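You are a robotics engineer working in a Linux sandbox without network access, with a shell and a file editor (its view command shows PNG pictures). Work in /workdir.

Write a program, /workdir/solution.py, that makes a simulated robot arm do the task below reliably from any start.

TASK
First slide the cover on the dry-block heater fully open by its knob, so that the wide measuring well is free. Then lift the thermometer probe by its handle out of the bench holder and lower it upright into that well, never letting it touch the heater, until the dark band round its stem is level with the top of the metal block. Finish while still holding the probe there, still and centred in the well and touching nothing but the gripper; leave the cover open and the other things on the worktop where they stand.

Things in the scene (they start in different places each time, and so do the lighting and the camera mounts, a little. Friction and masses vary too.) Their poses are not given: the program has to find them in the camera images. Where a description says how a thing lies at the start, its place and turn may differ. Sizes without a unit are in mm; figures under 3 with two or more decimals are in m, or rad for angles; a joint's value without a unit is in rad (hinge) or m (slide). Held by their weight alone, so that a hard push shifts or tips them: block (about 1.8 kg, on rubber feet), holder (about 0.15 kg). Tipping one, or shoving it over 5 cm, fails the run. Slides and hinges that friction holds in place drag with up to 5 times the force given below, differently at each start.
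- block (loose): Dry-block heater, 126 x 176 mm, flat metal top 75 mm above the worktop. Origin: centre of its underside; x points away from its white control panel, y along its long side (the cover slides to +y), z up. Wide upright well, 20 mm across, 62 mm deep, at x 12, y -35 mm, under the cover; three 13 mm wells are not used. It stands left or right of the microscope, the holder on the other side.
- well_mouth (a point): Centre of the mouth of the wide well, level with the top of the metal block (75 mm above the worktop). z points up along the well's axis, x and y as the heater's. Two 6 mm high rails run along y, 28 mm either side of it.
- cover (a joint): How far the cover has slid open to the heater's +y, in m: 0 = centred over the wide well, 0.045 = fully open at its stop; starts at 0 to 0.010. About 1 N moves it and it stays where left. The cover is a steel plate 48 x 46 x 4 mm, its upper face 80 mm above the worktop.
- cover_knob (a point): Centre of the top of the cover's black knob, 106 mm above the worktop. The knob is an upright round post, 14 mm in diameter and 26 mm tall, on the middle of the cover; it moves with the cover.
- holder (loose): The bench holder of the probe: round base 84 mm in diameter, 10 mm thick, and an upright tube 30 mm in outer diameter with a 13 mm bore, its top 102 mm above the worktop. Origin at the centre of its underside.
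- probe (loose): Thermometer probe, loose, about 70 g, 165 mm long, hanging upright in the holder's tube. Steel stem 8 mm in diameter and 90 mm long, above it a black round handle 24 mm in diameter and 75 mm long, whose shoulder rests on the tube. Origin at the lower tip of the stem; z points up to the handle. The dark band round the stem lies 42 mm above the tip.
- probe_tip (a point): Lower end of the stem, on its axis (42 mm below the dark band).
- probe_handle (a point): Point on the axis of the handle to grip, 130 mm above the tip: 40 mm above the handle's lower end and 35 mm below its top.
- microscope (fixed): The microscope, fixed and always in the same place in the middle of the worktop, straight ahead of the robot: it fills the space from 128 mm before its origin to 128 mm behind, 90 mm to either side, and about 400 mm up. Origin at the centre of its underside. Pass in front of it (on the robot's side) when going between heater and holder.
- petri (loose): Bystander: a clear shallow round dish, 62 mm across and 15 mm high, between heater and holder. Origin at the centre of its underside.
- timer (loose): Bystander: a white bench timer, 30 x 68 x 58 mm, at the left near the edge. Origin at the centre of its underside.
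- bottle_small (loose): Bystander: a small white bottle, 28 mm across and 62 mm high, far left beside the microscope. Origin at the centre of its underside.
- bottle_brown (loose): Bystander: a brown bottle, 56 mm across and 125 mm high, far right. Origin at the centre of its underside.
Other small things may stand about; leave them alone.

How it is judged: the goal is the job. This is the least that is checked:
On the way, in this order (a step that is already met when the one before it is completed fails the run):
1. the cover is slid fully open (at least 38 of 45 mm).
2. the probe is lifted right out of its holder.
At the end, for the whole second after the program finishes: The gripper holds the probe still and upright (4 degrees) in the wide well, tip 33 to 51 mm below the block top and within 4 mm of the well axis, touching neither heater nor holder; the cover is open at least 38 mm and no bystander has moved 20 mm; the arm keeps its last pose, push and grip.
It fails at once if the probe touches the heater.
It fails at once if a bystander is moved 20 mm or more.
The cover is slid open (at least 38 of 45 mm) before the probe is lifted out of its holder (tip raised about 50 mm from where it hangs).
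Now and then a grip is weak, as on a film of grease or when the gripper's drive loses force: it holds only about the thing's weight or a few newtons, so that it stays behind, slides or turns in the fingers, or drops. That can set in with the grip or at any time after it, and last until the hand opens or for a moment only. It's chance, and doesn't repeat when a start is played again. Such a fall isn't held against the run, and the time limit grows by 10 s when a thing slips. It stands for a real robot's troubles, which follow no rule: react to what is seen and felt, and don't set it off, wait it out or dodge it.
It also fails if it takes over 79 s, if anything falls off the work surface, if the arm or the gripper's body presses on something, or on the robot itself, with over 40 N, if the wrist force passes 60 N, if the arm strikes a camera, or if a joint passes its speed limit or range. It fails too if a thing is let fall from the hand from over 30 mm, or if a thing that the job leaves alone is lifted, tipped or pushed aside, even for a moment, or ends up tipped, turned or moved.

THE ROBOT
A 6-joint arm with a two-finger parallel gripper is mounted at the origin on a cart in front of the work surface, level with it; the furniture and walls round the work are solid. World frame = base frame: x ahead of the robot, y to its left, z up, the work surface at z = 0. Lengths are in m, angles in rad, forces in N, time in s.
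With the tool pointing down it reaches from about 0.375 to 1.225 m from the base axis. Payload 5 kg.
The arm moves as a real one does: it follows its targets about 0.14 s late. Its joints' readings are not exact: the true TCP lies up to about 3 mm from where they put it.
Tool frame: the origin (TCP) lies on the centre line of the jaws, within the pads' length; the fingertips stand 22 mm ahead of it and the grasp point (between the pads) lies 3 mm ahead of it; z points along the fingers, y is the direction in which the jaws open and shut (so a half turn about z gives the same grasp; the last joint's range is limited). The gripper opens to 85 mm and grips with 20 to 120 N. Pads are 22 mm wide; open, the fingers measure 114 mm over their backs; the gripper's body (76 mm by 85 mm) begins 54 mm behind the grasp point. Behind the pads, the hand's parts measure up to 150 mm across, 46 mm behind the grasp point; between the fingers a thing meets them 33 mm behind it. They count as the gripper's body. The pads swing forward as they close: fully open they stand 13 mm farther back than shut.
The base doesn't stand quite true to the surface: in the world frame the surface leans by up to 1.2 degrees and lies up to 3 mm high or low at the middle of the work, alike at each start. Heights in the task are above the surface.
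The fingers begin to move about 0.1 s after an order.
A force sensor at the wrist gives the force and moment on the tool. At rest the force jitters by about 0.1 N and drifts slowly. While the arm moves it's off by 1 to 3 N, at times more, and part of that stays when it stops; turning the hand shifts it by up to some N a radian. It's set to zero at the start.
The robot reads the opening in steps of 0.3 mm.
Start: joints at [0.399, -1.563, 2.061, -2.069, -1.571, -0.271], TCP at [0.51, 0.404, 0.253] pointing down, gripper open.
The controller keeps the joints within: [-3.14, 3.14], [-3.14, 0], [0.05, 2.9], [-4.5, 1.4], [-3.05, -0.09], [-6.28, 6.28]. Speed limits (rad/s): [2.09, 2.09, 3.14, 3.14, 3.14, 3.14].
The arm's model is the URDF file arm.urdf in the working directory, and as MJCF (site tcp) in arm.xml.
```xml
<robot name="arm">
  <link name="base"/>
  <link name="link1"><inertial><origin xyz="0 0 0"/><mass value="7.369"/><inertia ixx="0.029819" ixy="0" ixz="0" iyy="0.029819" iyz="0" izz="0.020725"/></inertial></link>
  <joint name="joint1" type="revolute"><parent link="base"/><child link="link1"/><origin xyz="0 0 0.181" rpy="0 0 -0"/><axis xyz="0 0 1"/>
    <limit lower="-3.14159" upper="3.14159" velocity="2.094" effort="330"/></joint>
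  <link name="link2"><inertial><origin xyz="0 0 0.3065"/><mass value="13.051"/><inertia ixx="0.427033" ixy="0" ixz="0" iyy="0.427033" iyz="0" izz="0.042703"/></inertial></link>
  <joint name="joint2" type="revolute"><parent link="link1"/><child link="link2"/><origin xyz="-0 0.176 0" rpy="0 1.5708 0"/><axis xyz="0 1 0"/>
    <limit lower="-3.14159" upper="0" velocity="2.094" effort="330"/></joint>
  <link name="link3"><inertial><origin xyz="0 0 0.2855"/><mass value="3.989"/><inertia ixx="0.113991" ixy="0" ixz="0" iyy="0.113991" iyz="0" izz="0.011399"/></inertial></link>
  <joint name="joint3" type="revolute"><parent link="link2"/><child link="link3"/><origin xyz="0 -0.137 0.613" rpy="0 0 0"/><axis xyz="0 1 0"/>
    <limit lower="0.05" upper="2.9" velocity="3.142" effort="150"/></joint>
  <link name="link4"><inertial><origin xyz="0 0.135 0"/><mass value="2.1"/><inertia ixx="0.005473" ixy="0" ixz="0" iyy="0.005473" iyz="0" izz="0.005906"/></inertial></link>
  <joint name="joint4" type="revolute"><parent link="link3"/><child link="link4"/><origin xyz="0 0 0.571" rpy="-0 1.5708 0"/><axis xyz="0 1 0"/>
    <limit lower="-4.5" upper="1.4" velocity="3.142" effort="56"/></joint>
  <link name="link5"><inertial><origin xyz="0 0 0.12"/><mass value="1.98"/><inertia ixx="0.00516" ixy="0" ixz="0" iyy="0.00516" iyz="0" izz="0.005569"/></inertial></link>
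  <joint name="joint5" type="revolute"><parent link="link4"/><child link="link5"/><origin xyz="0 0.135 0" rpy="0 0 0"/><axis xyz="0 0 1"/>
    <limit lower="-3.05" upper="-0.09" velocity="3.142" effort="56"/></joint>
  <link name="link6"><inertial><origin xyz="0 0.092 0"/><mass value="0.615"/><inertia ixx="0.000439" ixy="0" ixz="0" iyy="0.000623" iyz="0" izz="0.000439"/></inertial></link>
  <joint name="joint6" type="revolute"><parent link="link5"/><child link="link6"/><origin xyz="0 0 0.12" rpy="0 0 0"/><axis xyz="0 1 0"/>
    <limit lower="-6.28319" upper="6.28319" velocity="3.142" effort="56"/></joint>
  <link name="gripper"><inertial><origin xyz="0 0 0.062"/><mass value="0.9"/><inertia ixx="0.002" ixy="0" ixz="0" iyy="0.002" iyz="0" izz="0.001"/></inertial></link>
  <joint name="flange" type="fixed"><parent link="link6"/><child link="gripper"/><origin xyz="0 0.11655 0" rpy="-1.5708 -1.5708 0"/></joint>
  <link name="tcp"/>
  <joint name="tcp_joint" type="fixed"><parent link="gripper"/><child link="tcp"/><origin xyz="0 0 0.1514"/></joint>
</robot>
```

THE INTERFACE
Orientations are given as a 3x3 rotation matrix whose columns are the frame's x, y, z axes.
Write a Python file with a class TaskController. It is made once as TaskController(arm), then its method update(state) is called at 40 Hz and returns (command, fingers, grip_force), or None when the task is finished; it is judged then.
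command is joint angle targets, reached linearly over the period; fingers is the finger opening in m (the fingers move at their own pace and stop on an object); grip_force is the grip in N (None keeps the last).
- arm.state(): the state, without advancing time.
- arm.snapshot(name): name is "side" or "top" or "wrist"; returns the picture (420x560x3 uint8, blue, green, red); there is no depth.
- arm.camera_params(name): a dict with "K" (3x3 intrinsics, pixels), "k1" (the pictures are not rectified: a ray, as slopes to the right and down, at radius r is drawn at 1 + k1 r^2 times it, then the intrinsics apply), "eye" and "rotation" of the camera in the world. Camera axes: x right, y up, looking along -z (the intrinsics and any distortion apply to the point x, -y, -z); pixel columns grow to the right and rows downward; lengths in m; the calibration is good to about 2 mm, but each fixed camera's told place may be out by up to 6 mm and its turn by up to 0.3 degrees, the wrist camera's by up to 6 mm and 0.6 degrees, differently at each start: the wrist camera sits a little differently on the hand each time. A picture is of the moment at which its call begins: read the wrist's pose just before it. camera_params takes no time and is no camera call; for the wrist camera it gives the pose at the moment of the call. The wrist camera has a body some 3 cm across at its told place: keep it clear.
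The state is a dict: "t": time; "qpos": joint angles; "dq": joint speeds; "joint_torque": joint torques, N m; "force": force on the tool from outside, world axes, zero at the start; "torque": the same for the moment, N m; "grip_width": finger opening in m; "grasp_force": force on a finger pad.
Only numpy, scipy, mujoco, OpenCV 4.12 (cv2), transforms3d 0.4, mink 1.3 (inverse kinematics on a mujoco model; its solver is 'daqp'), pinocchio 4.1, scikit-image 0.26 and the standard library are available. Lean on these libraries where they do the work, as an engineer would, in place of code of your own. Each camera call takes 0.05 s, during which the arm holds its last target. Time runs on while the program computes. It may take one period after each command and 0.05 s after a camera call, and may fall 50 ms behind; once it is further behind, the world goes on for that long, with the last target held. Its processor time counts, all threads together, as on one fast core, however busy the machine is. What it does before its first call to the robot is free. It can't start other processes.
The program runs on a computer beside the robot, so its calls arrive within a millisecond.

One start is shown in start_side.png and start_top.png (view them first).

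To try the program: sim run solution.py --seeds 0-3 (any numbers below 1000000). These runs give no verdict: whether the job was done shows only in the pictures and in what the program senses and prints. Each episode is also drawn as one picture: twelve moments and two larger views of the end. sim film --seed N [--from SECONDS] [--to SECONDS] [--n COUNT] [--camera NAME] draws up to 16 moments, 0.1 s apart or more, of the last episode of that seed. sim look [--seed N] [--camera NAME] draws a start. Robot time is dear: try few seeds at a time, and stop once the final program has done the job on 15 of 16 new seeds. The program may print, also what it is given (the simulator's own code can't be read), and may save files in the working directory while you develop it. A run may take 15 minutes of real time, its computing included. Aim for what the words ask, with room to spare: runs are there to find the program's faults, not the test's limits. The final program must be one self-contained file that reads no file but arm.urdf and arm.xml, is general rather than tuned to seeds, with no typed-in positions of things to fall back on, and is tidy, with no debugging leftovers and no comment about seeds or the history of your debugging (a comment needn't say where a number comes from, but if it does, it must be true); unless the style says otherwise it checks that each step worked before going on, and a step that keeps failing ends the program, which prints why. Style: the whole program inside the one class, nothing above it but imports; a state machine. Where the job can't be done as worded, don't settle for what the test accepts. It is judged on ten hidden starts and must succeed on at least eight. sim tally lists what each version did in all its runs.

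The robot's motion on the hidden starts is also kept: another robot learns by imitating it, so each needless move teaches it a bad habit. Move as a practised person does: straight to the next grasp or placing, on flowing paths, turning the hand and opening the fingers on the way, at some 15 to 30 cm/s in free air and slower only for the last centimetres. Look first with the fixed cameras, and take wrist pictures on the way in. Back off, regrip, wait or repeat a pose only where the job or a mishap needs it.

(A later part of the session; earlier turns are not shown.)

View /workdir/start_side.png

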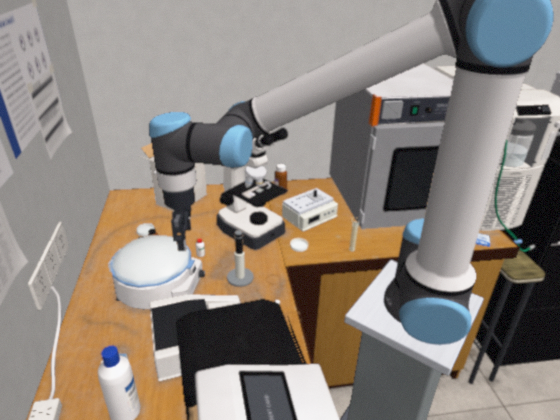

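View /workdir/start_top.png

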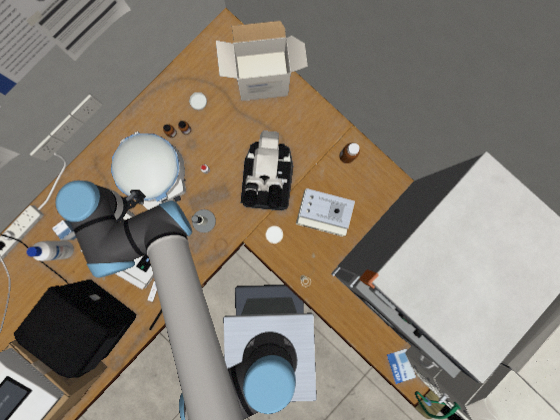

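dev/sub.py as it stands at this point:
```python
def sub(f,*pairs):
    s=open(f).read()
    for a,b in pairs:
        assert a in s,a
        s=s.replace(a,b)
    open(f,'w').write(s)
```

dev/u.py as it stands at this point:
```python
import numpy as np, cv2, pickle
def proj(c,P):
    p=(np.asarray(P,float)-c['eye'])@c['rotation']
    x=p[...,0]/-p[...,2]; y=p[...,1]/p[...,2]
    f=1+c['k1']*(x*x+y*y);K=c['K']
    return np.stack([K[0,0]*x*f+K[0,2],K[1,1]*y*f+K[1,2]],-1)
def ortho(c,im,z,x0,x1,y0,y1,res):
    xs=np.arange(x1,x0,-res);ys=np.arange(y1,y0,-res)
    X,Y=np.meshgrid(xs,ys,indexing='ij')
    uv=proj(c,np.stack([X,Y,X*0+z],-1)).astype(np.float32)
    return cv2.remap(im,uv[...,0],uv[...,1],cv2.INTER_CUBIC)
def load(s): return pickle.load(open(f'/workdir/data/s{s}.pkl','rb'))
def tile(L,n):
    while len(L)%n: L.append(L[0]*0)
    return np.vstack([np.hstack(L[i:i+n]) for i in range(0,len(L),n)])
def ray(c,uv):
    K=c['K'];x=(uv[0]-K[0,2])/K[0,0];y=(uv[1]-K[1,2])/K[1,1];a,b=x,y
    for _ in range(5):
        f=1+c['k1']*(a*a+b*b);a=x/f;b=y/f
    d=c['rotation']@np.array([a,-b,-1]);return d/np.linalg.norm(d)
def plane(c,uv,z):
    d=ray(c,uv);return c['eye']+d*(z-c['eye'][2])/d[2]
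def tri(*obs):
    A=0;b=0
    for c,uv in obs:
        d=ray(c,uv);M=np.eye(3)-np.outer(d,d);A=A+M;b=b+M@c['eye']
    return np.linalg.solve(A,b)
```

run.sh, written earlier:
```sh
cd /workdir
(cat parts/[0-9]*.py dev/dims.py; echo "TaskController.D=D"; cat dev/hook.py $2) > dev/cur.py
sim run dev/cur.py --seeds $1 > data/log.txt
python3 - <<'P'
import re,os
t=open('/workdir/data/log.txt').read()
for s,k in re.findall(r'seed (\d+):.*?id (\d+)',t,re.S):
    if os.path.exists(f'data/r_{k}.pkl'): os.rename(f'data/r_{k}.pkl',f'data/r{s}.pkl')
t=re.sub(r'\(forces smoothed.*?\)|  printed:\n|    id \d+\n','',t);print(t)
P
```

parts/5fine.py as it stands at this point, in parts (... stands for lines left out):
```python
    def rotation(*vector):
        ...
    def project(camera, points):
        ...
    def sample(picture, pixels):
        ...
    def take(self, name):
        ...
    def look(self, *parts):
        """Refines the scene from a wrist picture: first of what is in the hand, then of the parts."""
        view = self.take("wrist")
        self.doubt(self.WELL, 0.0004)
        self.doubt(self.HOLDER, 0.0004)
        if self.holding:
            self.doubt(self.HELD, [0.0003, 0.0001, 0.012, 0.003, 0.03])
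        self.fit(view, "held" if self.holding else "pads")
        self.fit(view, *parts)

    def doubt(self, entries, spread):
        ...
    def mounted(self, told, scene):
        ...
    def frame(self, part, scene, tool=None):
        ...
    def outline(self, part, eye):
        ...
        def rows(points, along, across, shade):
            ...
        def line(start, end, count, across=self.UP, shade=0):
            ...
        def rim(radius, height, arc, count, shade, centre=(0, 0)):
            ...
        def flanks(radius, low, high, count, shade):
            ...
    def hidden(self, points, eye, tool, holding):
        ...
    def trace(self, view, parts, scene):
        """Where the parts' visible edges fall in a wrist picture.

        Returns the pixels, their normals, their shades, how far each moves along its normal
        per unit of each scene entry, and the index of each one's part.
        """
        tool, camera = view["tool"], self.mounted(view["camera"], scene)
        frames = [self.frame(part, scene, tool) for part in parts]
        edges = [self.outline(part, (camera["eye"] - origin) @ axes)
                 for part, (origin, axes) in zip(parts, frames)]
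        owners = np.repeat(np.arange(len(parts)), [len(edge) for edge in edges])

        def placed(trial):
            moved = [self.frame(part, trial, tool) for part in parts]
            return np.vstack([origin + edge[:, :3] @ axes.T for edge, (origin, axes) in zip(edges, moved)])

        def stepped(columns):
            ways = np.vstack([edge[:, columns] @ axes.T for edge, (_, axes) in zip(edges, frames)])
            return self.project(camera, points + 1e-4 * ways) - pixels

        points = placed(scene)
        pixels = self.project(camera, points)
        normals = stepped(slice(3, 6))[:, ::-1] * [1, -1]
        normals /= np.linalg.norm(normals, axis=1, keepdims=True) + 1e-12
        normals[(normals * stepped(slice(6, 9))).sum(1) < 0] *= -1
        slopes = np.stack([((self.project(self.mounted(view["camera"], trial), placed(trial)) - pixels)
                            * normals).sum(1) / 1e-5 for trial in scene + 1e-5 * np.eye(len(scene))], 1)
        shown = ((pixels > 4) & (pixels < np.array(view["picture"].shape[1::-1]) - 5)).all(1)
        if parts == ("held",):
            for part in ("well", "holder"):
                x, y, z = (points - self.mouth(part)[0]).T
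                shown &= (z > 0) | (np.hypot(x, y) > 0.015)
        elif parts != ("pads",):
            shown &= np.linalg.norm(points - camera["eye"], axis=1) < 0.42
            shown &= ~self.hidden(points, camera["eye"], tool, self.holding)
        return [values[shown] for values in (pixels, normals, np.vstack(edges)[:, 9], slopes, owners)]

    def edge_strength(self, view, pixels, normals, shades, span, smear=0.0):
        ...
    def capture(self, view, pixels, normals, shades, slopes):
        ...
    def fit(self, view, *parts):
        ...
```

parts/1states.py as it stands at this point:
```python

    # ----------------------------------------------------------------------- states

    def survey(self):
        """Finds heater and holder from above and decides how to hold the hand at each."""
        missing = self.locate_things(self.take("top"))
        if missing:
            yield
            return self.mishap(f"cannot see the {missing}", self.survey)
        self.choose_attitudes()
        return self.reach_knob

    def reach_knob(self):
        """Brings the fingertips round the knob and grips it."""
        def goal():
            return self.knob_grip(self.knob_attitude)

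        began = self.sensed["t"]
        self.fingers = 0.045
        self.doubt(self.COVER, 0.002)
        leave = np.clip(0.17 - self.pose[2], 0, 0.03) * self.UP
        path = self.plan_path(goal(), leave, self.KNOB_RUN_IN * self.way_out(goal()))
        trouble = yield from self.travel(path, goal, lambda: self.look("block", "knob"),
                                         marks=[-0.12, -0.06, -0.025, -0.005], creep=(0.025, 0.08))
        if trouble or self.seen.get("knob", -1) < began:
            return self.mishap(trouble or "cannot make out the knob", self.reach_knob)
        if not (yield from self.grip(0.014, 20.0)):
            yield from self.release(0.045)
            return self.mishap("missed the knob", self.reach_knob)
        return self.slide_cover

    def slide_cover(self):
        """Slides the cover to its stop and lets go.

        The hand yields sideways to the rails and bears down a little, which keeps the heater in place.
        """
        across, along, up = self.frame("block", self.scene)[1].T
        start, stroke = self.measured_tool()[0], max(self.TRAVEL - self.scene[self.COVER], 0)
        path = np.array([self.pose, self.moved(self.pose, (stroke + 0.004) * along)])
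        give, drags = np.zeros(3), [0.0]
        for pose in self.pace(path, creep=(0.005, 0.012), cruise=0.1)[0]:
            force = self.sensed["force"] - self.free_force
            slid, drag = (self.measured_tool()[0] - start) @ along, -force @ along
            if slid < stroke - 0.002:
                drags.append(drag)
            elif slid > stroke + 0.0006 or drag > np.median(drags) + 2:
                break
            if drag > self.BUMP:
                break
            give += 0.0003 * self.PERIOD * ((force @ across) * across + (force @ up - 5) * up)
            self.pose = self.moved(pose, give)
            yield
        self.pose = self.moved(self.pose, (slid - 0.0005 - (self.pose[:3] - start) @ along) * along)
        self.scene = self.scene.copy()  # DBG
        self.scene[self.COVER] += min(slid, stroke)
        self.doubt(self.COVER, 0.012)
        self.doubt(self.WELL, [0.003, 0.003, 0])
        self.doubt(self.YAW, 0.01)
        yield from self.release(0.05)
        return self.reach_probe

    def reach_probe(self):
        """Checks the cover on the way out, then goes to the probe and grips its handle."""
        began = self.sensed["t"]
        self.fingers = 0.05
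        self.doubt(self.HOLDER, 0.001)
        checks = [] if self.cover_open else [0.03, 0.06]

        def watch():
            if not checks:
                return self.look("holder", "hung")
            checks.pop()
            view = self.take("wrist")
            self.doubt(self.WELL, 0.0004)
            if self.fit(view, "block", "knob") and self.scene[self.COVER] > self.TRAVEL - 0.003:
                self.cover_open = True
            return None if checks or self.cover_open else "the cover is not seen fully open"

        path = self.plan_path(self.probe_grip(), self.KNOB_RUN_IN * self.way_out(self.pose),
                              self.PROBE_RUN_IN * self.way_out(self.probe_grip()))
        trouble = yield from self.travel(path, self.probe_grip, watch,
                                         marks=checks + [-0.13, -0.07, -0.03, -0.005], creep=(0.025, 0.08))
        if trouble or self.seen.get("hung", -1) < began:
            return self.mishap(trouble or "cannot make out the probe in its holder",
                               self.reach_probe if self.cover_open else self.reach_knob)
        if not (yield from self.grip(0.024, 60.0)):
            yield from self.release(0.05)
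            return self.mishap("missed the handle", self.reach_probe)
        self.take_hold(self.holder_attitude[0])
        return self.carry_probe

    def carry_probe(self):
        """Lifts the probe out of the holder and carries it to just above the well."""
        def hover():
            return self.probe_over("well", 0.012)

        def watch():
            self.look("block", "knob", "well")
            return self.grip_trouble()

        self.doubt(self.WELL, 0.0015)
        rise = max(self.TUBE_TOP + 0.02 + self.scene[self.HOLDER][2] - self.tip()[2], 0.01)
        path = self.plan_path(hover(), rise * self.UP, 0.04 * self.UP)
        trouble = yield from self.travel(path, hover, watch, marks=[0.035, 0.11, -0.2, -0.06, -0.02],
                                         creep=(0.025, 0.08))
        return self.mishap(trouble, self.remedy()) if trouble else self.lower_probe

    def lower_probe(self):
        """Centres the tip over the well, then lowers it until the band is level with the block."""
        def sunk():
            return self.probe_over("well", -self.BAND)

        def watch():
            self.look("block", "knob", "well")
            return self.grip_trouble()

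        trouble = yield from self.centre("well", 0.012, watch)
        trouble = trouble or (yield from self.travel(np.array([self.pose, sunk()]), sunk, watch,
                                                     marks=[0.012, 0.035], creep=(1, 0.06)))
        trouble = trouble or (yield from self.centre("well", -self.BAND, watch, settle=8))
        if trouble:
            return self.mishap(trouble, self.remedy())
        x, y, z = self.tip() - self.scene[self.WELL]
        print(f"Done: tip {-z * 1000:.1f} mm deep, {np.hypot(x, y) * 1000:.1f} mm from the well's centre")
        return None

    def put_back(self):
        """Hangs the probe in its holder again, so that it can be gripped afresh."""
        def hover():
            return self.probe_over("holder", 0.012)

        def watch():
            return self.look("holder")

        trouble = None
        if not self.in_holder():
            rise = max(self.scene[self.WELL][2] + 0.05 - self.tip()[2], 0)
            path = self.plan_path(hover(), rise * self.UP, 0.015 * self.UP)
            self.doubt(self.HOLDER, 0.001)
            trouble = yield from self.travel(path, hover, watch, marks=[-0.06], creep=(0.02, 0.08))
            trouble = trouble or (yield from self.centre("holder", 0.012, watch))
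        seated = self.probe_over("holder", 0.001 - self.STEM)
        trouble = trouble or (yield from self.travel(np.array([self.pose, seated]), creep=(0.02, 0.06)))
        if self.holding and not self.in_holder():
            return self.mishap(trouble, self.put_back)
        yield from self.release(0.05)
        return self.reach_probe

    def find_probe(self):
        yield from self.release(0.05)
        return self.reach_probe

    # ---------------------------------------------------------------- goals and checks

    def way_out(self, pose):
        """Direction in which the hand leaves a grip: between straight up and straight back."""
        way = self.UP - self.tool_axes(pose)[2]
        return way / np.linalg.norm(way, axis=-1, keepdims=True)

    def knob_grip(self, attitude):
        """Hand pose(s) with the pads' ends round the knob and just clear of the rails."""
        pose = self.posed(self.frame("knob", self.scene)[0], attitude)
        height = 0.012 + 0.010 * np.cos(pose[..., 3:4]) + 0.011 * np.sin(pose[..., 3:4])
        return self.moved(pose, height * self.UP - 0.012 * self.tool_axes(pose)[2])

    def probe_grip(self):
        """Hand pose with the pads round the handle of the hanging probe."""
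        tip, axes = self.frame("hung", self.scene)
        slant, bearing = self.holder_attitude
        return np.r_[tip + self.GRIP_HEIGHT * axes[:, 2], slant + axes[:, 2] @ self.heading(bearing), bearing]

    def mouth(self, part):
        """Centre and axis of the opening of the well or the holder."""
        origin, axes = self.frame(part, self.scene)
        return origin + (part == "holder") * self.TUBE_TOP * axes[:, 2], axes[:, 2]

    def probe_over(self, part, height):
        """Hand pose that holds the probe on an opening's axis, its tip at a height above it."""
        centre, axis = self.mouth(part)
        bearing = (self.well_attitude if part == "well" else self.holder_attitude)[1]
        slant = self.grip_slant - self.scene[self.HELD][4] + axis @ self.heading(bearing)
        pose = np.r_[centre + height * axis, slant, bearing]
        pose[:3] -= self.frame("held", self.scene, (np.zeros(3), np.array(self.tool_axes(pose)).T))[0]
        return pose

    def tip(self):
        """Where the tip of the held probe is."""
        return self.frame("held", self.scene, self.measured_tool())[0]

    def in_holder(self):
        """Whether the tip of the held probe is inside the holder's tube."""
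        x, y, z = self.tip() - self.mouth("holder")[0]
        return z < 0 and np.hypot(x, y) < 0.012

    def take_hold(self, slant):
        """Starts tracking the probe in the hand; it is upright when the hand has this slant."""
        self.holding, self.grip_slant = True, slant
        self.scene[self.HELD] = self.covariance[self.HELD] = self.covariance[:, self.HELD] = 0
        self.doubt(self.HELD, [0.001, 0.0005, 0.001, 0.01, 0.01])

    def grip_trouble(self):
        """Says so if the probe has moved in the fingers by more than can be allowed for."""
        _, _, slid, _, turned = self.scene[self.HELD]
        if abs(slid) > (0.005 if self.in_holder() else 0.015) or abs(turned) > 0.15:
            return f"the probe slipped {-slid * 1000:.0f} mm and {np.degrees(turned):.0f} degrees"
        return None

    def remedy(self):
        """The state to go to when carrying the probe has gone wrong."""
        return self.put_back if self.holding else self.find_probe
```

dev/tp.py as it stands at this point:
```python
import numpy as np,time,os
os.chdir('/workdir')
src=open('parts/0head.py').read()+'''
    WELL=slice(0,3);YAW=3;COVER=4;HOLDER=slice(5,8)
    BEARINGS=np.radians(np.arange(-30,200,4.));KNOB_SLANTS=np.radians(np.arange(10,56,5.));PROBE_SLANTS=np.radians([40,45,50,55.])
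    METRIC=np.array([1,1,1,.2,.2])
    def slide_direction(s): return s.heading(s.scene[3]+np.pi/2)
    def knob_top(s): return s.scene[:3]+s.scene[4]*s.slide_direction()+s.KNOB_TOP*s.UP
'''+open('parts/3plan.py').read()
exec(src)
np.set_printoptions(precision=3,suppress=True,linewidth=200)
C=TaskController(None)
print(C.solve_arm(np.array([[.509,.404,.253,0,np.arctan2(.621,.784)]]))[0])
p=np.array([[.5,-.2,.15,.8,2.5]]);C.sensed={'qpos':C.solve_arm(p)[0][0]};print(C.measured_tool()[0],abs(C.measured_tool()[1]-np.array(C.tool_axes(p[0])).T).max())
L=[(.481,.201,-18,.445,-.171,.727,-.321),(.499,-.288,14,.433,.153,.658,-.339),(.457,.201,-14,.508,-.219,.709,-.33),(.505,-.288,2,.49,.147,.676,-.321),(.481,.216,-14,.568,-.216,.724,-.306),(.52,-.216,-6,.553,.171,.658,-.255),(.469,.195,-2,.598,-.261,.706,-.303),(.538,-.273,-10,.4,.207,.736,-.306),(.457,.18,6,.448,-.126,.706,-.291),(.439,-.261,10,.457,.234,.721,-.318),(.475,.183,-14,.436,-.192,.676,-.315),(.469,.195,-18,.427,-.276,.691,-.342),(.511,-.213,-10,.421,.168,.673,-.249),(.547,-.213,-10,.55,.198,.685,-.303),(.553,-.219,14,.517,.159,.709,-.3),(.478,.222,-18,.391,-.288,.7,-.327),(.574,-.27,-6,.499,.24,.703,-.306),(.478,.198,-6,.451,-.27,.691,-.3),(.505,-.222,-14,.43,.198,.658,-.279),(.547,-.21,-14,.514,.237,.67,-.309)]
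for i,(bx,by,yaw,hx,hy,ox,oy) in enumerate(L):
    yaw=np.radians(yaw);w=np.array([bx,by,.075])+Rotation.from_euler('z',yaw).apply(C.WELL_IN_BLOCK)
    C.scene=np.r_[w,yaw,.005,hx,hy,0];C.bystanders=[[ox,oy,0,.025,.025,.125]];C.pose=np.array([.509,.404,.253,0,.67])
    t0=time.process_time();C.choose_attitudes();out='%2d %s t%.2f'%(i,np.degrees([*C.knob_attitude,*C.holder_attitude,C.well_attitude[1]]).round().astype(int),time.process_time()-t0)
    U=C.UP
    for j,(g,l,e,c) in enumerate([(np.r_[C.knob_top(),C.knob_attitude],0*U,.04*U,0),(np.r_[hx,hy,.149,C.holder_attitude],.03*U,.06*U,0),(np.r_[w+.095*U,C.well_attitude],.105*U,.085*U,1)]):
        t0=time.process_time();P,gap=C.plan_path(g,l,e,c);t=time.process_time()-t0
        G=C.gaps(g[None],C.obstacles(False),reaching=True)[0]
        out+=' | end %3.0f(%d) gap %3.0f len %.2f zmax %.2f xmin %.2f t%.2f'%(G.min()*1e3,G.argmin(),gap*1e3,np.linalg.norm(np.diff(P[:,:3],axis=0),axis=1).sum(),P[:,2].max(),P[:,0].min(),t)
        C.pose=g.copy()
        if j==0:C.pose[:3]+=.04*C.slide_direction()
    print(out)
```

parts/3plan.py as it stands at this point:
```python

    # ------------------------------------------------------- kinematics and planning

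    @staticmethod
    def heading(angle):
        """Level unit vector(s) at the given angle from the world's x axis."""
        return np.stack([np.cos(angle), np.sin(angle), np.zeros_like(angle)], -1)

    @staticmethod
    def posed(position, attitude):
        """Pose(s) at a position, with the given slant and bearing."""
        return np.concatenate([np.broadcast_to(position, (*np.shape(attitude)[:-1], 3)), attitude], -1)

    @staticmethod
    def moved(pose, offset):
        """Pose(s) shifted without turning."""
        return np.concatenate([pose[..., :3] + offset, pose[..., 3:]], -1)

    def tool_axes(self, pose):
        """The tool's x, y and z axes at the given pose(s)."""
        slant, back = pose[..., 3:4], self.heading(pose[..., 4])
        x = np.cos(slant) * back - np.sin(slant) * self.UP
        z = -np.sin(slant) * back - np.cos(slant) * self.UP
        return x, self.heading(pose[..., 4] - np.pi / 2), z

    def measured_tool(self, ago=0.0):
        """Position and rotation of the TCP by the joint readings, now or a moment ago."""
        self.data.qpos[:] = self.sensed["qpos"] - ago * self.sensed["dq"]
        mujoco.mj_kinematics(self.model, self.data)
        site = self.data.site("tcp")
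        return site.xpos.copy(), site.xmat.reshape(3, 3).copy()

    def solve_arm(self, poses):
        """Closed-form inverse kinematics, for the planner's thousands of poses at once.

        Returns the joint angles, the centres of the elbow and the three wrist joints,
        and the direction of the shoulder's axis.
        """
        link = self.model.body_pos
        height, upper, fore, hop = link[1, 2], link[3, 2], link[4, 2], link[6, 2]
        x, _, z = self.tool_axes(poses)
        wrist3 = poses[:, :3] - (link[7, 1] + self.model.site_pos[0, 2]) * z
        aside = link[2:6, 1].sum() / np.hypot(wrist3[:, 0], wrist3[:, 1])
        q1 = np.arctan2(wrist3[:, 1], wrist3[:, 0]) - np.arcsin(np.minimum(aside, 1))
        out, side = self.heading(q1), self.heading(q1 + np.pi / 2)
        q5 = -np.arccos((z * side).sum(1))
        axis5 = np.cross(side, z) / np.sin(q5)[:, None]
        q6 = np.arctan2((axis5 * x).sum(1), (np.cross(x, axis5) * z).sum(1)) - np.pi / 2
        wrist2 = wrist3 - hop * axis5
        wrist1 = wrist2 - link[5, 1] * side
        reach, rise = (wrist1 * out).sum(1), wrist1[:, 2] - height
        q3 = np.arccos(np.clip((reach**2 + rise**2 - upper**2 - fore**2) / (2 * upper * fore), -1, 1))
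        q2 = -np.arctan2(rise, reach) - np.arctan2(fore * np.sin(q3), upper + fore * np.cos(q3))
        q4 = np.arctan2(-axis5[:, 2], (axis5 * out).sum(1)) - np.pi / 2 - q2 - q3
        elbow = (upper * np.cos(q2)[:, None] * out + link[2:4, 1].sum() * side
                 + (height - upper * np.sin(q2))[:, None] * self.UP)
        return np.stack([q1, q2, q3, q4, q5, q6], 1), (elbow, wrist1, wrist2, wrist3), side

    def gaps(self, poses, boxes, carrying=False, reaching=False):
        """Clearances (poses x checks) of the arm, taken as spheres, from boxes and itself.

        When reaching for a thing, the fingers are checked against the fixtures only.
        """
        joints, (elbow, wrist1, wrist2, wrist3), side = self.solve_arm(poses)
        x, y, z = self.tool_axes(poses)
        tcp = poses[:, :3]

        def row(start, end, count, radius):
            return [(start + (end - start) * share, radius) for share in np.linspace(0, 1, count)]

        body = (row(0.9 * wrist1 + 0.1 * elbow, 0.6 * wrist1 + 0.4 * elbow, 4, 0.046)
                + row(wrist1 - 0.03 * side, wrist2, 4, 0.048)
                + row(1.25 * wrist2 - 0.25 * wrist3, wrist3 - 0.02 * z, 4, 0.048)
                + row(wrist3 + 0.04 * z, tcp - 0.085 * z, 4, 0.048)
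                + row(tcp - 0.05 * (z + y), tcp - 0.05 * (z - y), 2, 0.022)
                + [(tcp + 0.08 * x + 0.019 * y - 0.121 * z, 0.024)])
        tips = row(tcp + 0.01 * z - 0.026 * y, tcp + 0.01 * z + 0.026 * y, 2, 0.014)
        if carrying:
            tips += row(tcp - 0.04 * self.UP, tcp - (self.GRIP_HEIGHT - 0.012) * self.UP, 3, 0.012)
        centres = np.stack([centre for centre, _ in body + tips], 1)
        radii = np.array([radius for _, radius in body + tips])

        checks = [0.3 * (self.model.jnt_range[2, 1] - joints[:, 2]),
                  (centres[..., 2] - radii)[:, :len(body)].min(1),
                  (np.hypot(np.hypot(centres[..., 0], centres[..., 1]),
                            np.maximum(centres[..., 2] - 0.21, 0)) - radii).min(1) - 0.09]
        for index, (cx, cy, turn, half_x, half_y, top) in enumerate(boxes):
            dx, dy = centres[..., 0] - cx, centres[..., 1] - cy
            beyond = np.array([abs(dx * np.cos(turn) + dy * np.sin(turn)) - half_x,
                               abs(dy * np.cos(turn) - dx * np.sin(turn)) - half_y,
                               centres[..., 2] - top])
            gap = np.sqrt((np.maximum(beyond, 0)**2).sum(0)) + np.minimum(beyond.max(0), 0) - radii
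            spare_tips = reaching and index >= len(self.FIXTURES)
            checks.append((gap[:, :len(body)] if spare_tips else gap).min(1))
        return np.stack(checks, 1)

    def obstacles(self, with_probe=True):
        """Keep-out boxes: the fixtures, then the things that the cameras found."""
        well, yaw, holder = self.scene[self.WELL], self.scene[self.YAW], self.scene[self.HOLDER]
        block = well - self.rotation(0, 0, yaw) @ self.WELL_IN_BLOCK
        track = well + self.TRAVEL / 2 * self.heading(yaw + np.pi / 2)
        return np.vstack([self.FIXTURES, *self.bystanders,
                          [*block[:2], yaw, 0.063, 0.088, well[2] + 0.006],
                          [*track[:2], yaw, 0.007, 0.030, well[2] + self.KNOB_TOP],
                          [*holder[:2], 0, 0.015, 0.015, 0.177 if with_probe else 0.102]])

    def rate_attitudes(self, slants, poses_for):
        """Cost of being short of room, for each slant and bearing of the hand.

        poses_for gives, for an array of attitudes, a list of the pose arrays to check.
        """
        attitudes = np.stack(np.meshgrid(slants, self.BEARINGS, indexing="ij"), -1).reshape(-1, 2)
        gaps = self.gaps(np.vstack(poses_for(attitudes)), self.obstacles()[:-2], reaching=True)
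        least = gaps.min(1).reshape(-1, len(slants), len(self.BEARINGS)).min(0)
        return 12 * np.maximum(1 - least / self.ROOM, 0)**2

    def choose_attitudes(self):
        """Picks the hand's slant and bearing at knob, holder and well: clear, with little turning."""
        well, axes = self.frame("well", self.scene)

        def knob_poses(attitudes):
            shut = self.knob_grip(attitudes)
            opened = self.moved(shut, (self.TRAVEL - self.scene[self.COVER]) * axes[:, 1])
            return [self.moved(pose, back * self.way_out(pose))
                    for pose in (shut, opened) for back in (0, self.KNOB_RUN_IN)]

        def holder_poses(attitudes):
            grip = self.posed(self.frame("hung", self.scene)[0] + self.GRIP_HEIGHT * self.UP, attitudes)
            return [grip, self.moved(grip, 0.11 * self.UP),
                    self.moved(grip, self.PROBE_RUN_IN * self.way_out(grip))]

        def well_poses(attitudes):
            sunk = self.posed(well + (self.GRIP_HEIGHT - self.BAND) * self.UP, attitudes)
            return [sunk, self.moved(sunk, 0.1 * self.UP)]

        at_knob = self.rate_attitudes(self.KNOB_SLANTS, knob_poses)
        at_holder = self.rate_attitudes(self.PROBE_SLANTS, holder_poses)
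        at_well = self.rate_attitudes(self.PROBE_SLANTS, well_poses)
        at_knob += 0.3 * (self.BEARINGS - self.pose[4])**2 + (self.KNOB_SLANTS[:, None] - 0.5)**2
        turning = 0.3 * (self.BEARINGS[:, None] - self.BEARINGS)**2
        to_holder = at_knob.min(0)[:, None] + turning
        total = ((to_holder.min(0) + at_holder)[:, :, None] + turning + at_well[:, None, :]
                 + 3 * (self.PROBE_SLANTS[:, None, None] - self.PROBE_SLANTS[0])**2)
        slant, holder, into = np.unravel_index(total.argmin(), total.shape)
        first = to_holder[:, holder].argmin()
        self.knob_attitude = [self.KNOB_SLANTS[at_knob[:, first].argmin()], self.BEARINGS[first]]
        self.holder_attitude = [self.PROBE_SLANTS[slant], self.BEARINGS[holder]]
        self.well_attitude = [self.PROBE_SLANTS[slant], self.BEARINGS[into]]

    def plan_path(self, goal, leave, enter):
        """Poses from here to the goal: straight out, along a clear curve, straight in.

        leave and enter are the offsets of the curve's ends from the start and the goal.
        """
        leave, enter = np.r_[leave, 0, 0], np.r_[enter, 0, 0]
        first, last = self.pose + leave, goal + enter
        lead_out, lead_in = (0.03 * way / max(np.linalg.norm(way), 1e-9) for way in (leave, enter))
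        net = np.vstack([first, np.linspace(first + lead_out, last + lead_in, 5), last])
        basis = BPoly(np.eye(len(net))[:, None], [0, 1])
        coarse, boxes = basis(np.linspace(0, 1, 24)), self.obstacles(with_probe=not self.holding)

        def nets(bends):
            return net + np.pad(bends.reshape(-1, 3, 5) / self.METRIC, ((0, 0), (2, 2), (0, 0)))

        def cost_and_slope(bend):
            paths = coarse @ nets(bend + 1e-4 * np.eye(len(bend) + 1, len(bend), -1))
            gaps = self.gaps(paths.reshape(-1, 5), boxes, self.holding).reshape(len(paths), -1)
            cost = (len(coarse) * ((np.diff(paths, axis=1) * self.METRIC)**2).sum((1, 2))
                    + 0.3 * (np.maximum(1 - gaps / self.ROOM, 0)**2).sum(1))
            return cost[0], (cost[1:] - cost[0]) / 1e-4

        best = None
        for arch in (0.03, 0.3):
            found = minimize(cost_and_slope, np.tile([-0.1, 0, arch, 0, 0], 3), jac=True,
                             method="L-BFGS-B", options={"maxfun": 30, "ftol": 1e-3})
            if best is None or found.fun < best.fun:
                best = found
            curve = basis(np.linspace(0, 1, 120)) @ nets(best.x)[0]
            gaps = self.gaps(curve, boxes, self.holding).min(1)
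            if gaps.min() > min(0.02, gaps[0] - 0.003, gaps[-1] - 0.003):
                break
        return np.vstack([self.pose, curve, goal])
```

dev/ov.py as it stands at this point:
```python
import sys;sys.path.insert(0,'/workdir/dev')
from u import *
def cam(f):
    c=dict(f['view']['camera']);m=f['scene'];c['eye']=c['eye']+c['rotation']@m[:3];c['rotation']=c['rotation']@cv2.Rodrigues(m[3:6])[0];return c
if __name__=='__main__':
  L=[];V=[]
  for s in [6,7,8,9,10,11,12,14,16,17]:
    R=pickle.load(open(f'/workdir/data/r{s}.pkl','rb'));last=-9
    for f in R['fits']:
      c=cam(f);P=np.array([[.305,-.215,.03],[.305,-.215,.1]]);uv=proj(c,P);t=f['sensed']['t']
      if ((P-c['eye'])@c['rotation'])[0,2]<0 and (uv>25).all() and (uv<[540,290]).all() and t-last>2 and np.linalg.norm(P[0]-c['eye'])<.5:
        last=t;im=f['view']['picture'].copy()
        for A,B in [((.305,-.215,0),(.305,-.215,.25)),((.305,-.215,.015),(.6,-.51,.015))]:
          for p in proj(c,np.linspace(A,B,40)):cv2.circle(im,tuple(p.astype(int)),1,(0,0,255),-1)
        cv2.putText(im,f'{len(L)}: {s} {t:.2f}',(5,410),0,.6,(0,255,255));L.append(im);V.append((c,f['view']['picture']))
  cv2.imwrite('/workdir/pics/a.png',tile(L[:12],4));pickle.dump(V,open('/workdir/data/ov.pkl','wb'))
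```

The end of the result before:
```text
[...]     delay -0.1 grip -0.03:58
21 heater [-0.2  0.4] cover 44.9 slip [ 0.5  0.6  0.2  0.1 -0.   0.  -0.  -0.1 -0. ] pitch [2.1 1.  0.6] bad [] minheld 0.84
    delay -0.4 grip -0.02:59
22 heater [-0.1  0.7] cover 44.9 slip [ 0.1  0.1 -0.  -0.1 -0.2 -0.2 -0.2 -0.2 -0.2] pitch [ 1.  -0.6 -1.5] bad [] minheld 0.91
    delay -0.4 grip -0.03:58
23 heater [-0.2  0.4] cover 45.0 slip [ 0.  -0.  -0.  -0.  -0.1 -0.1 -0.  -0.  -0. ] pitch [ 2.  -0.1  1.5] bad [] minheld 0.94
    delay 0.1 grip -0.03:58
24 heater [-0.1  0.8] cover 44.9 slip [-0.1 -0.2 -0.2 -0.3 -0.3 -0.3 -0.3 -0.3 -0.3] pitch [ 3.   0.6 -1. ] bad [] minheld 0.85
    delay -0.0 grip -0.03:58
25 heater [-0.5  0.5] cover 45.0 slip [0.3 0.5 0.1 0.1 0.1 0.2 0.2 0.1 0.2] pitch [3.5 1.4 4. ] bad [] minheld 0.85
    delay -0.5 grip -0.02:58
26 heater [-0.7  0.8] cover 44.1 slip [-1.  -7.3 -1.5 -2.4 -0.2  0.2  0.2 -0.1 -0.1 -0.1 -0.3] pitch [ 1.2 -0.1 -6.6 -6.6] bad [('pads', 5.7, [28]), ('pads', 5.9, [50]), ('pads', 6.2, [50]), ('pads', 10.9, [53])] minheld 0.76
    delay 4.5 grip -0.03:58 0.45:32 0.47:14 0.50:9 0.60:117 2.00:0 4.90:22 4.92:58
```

```bash
cd /workdir; python3 - <<'E'
import sys;sys.path.insert(0,'dev')
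from sub import sub
sub('parts/5fine.py',('''        tool, camera = view["tool"], self.mounted(view["camera"], scene)
''','''        in_hand = parts[0] in ("pads", "held")
        told = {**view["camera"], "wake": 0} if in_hand else view["camera"]
        tool, camera = view["tool"], self.mounted(told, scene)
'''),('self.mounted(view["camera"], trial)','self.mounted(told, trial)'),('elif parts != ("pads",):','elif not in_hand:'))
sub('parts/1states.py',('''        if not (yield from self.grip(0.024, 60.0)):''','''        return self.grip_probe

    def grip_probe(self):
        """Closes the fingers on the handle of the hanging probe."""
        if not (yield from self.grip(0.024, 60.0)):'''),("then goes to the probe and grips its handle.","then brings the pads round the probe's handle."),
('''            return self.mishap(trouble, self.put_back)
        yield from self.release(self.PROBE_OPENING)
        return self.reach_probe
''','''            return self.mishap(trouble, self.put_back)
        if trouble:
            return self.mishap(trouble, self.find_probe)
        yield from self.release(self.PROBE_OPENING)
        self.doubt(self.HUNG, 0.001)
        if not self.look("holder", "hung"):
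            return self.mishap("the probe does not hang in its holder", self.find_probe)
        trouble = yield from self.travel(np.array([self.pose, self.probe_grip()]), creep=(1, 0.08))
        return self.mishap(trouble, self.reach_probe) if trouble else self.grip_probe
'''),('''            return self.look("holder")''','''            self.look("holder")'''),('''                return self.look("holder", "hung")''','''                self.look("holder", "hung")
                return None'''),('''        began = self.sensed["t"]
        self.fingers = self.KNOB''','''        def watch():
            self.look("block", "knob")

        began = self.sensed["t"]
        self.fingers = self.KNOB'''),('''lambda: self.look("block", "knob"),
                                         marks=[-0.12, -0.06, -0.025, -0.005], ''','''watch, marks=[-0.12, -0.06, -0.025, -0.005],
                                         '''))
sub('parts/5fine.py',("        self.fit(view, *parts)\n","        return self.fit(view, *parts)\n"))
sub('parts/3plan.py',("        lead_out, lead_in =","        if np.linalg.norm((goal - self.pose) * self.METRIC) < 0.07:\n            return np.array([self.pose, last, goal])\n        lead_out, lead_in ="))
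E
cat > dev/drop.py <<'E'
_C=TaskController
class TaskController(_C):
    def update(s,st):
        t=[t for t,n in s.ev if n=='carry_probe']
        if t and st['t']>t[0]+0.9+(s.k%100)/100*1.4:
            s.n=getattr(s,'n',0)+1
            if s.n>70:return None
            return s.last[0],0.04,60
        s.last=super().update(st);return s.last
E
bash dev/run.sh 19-24 dev/drop.py; python3 - <<'E'
import cv2,glob,os,sys;sys.path.insert(0,'dev')
from u import tile
F=sorted(glob.glob('pics/film*'),key=os.path.getmtime)[-6:]
cv2.imwrite('pics/a.png',tile([cv2.imread(f)[675:] for f in F],2))
E
```

View /workdir/pics/a.png

```text
seed 19: ran (13.16 s, 0.21 s of it while the program computed)
  peaks : {'wrist_N': 7.3, 'joint_speed': 0.62}
seed 20: ran (12.44 s, 0.17 s of it while the program computed)
  peaks : {'wrist_N': 7.63, 'joint_speed': 0.43}
seed 21: ran (11.06 s, 0.13 s of it while the program computed)
  peaks : {'wrist_N': 9.08, 'joint_speed': 0.46}
seed 22: ran (12.97 s, 0.17 s of it while the program computed)
  peaks : {'wrist_N': 7.43, 'joint_speed': 0.4}
seed 23: ran (11.33 s, 0.13 s of it while the program computed)
  peaks : {'wrist_N': 11.19, 'joint_speed': 0.39}
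seed 24: ran (15.0 s, 0.25 s of it while the program computed)
  peaks : {'wrist_N': 8.38, 'joint_speed': 0.39}
seed 19 drawn, picture: /workdir/pics/film_63_19.png
seed 20 drawn, picture: /workdir/pics/film_63_20.png
seed 21 drawn, picture: /workdir/pics/film_63_21.png
seed 22 drawn, picture: /workdir/pics/film_63_22.png
seed 23 drawn, picture: /workdir/pics/film_63_23.png
seed 24 drawn, picture: /workdir/pics/film_63_24.png
6 run
```

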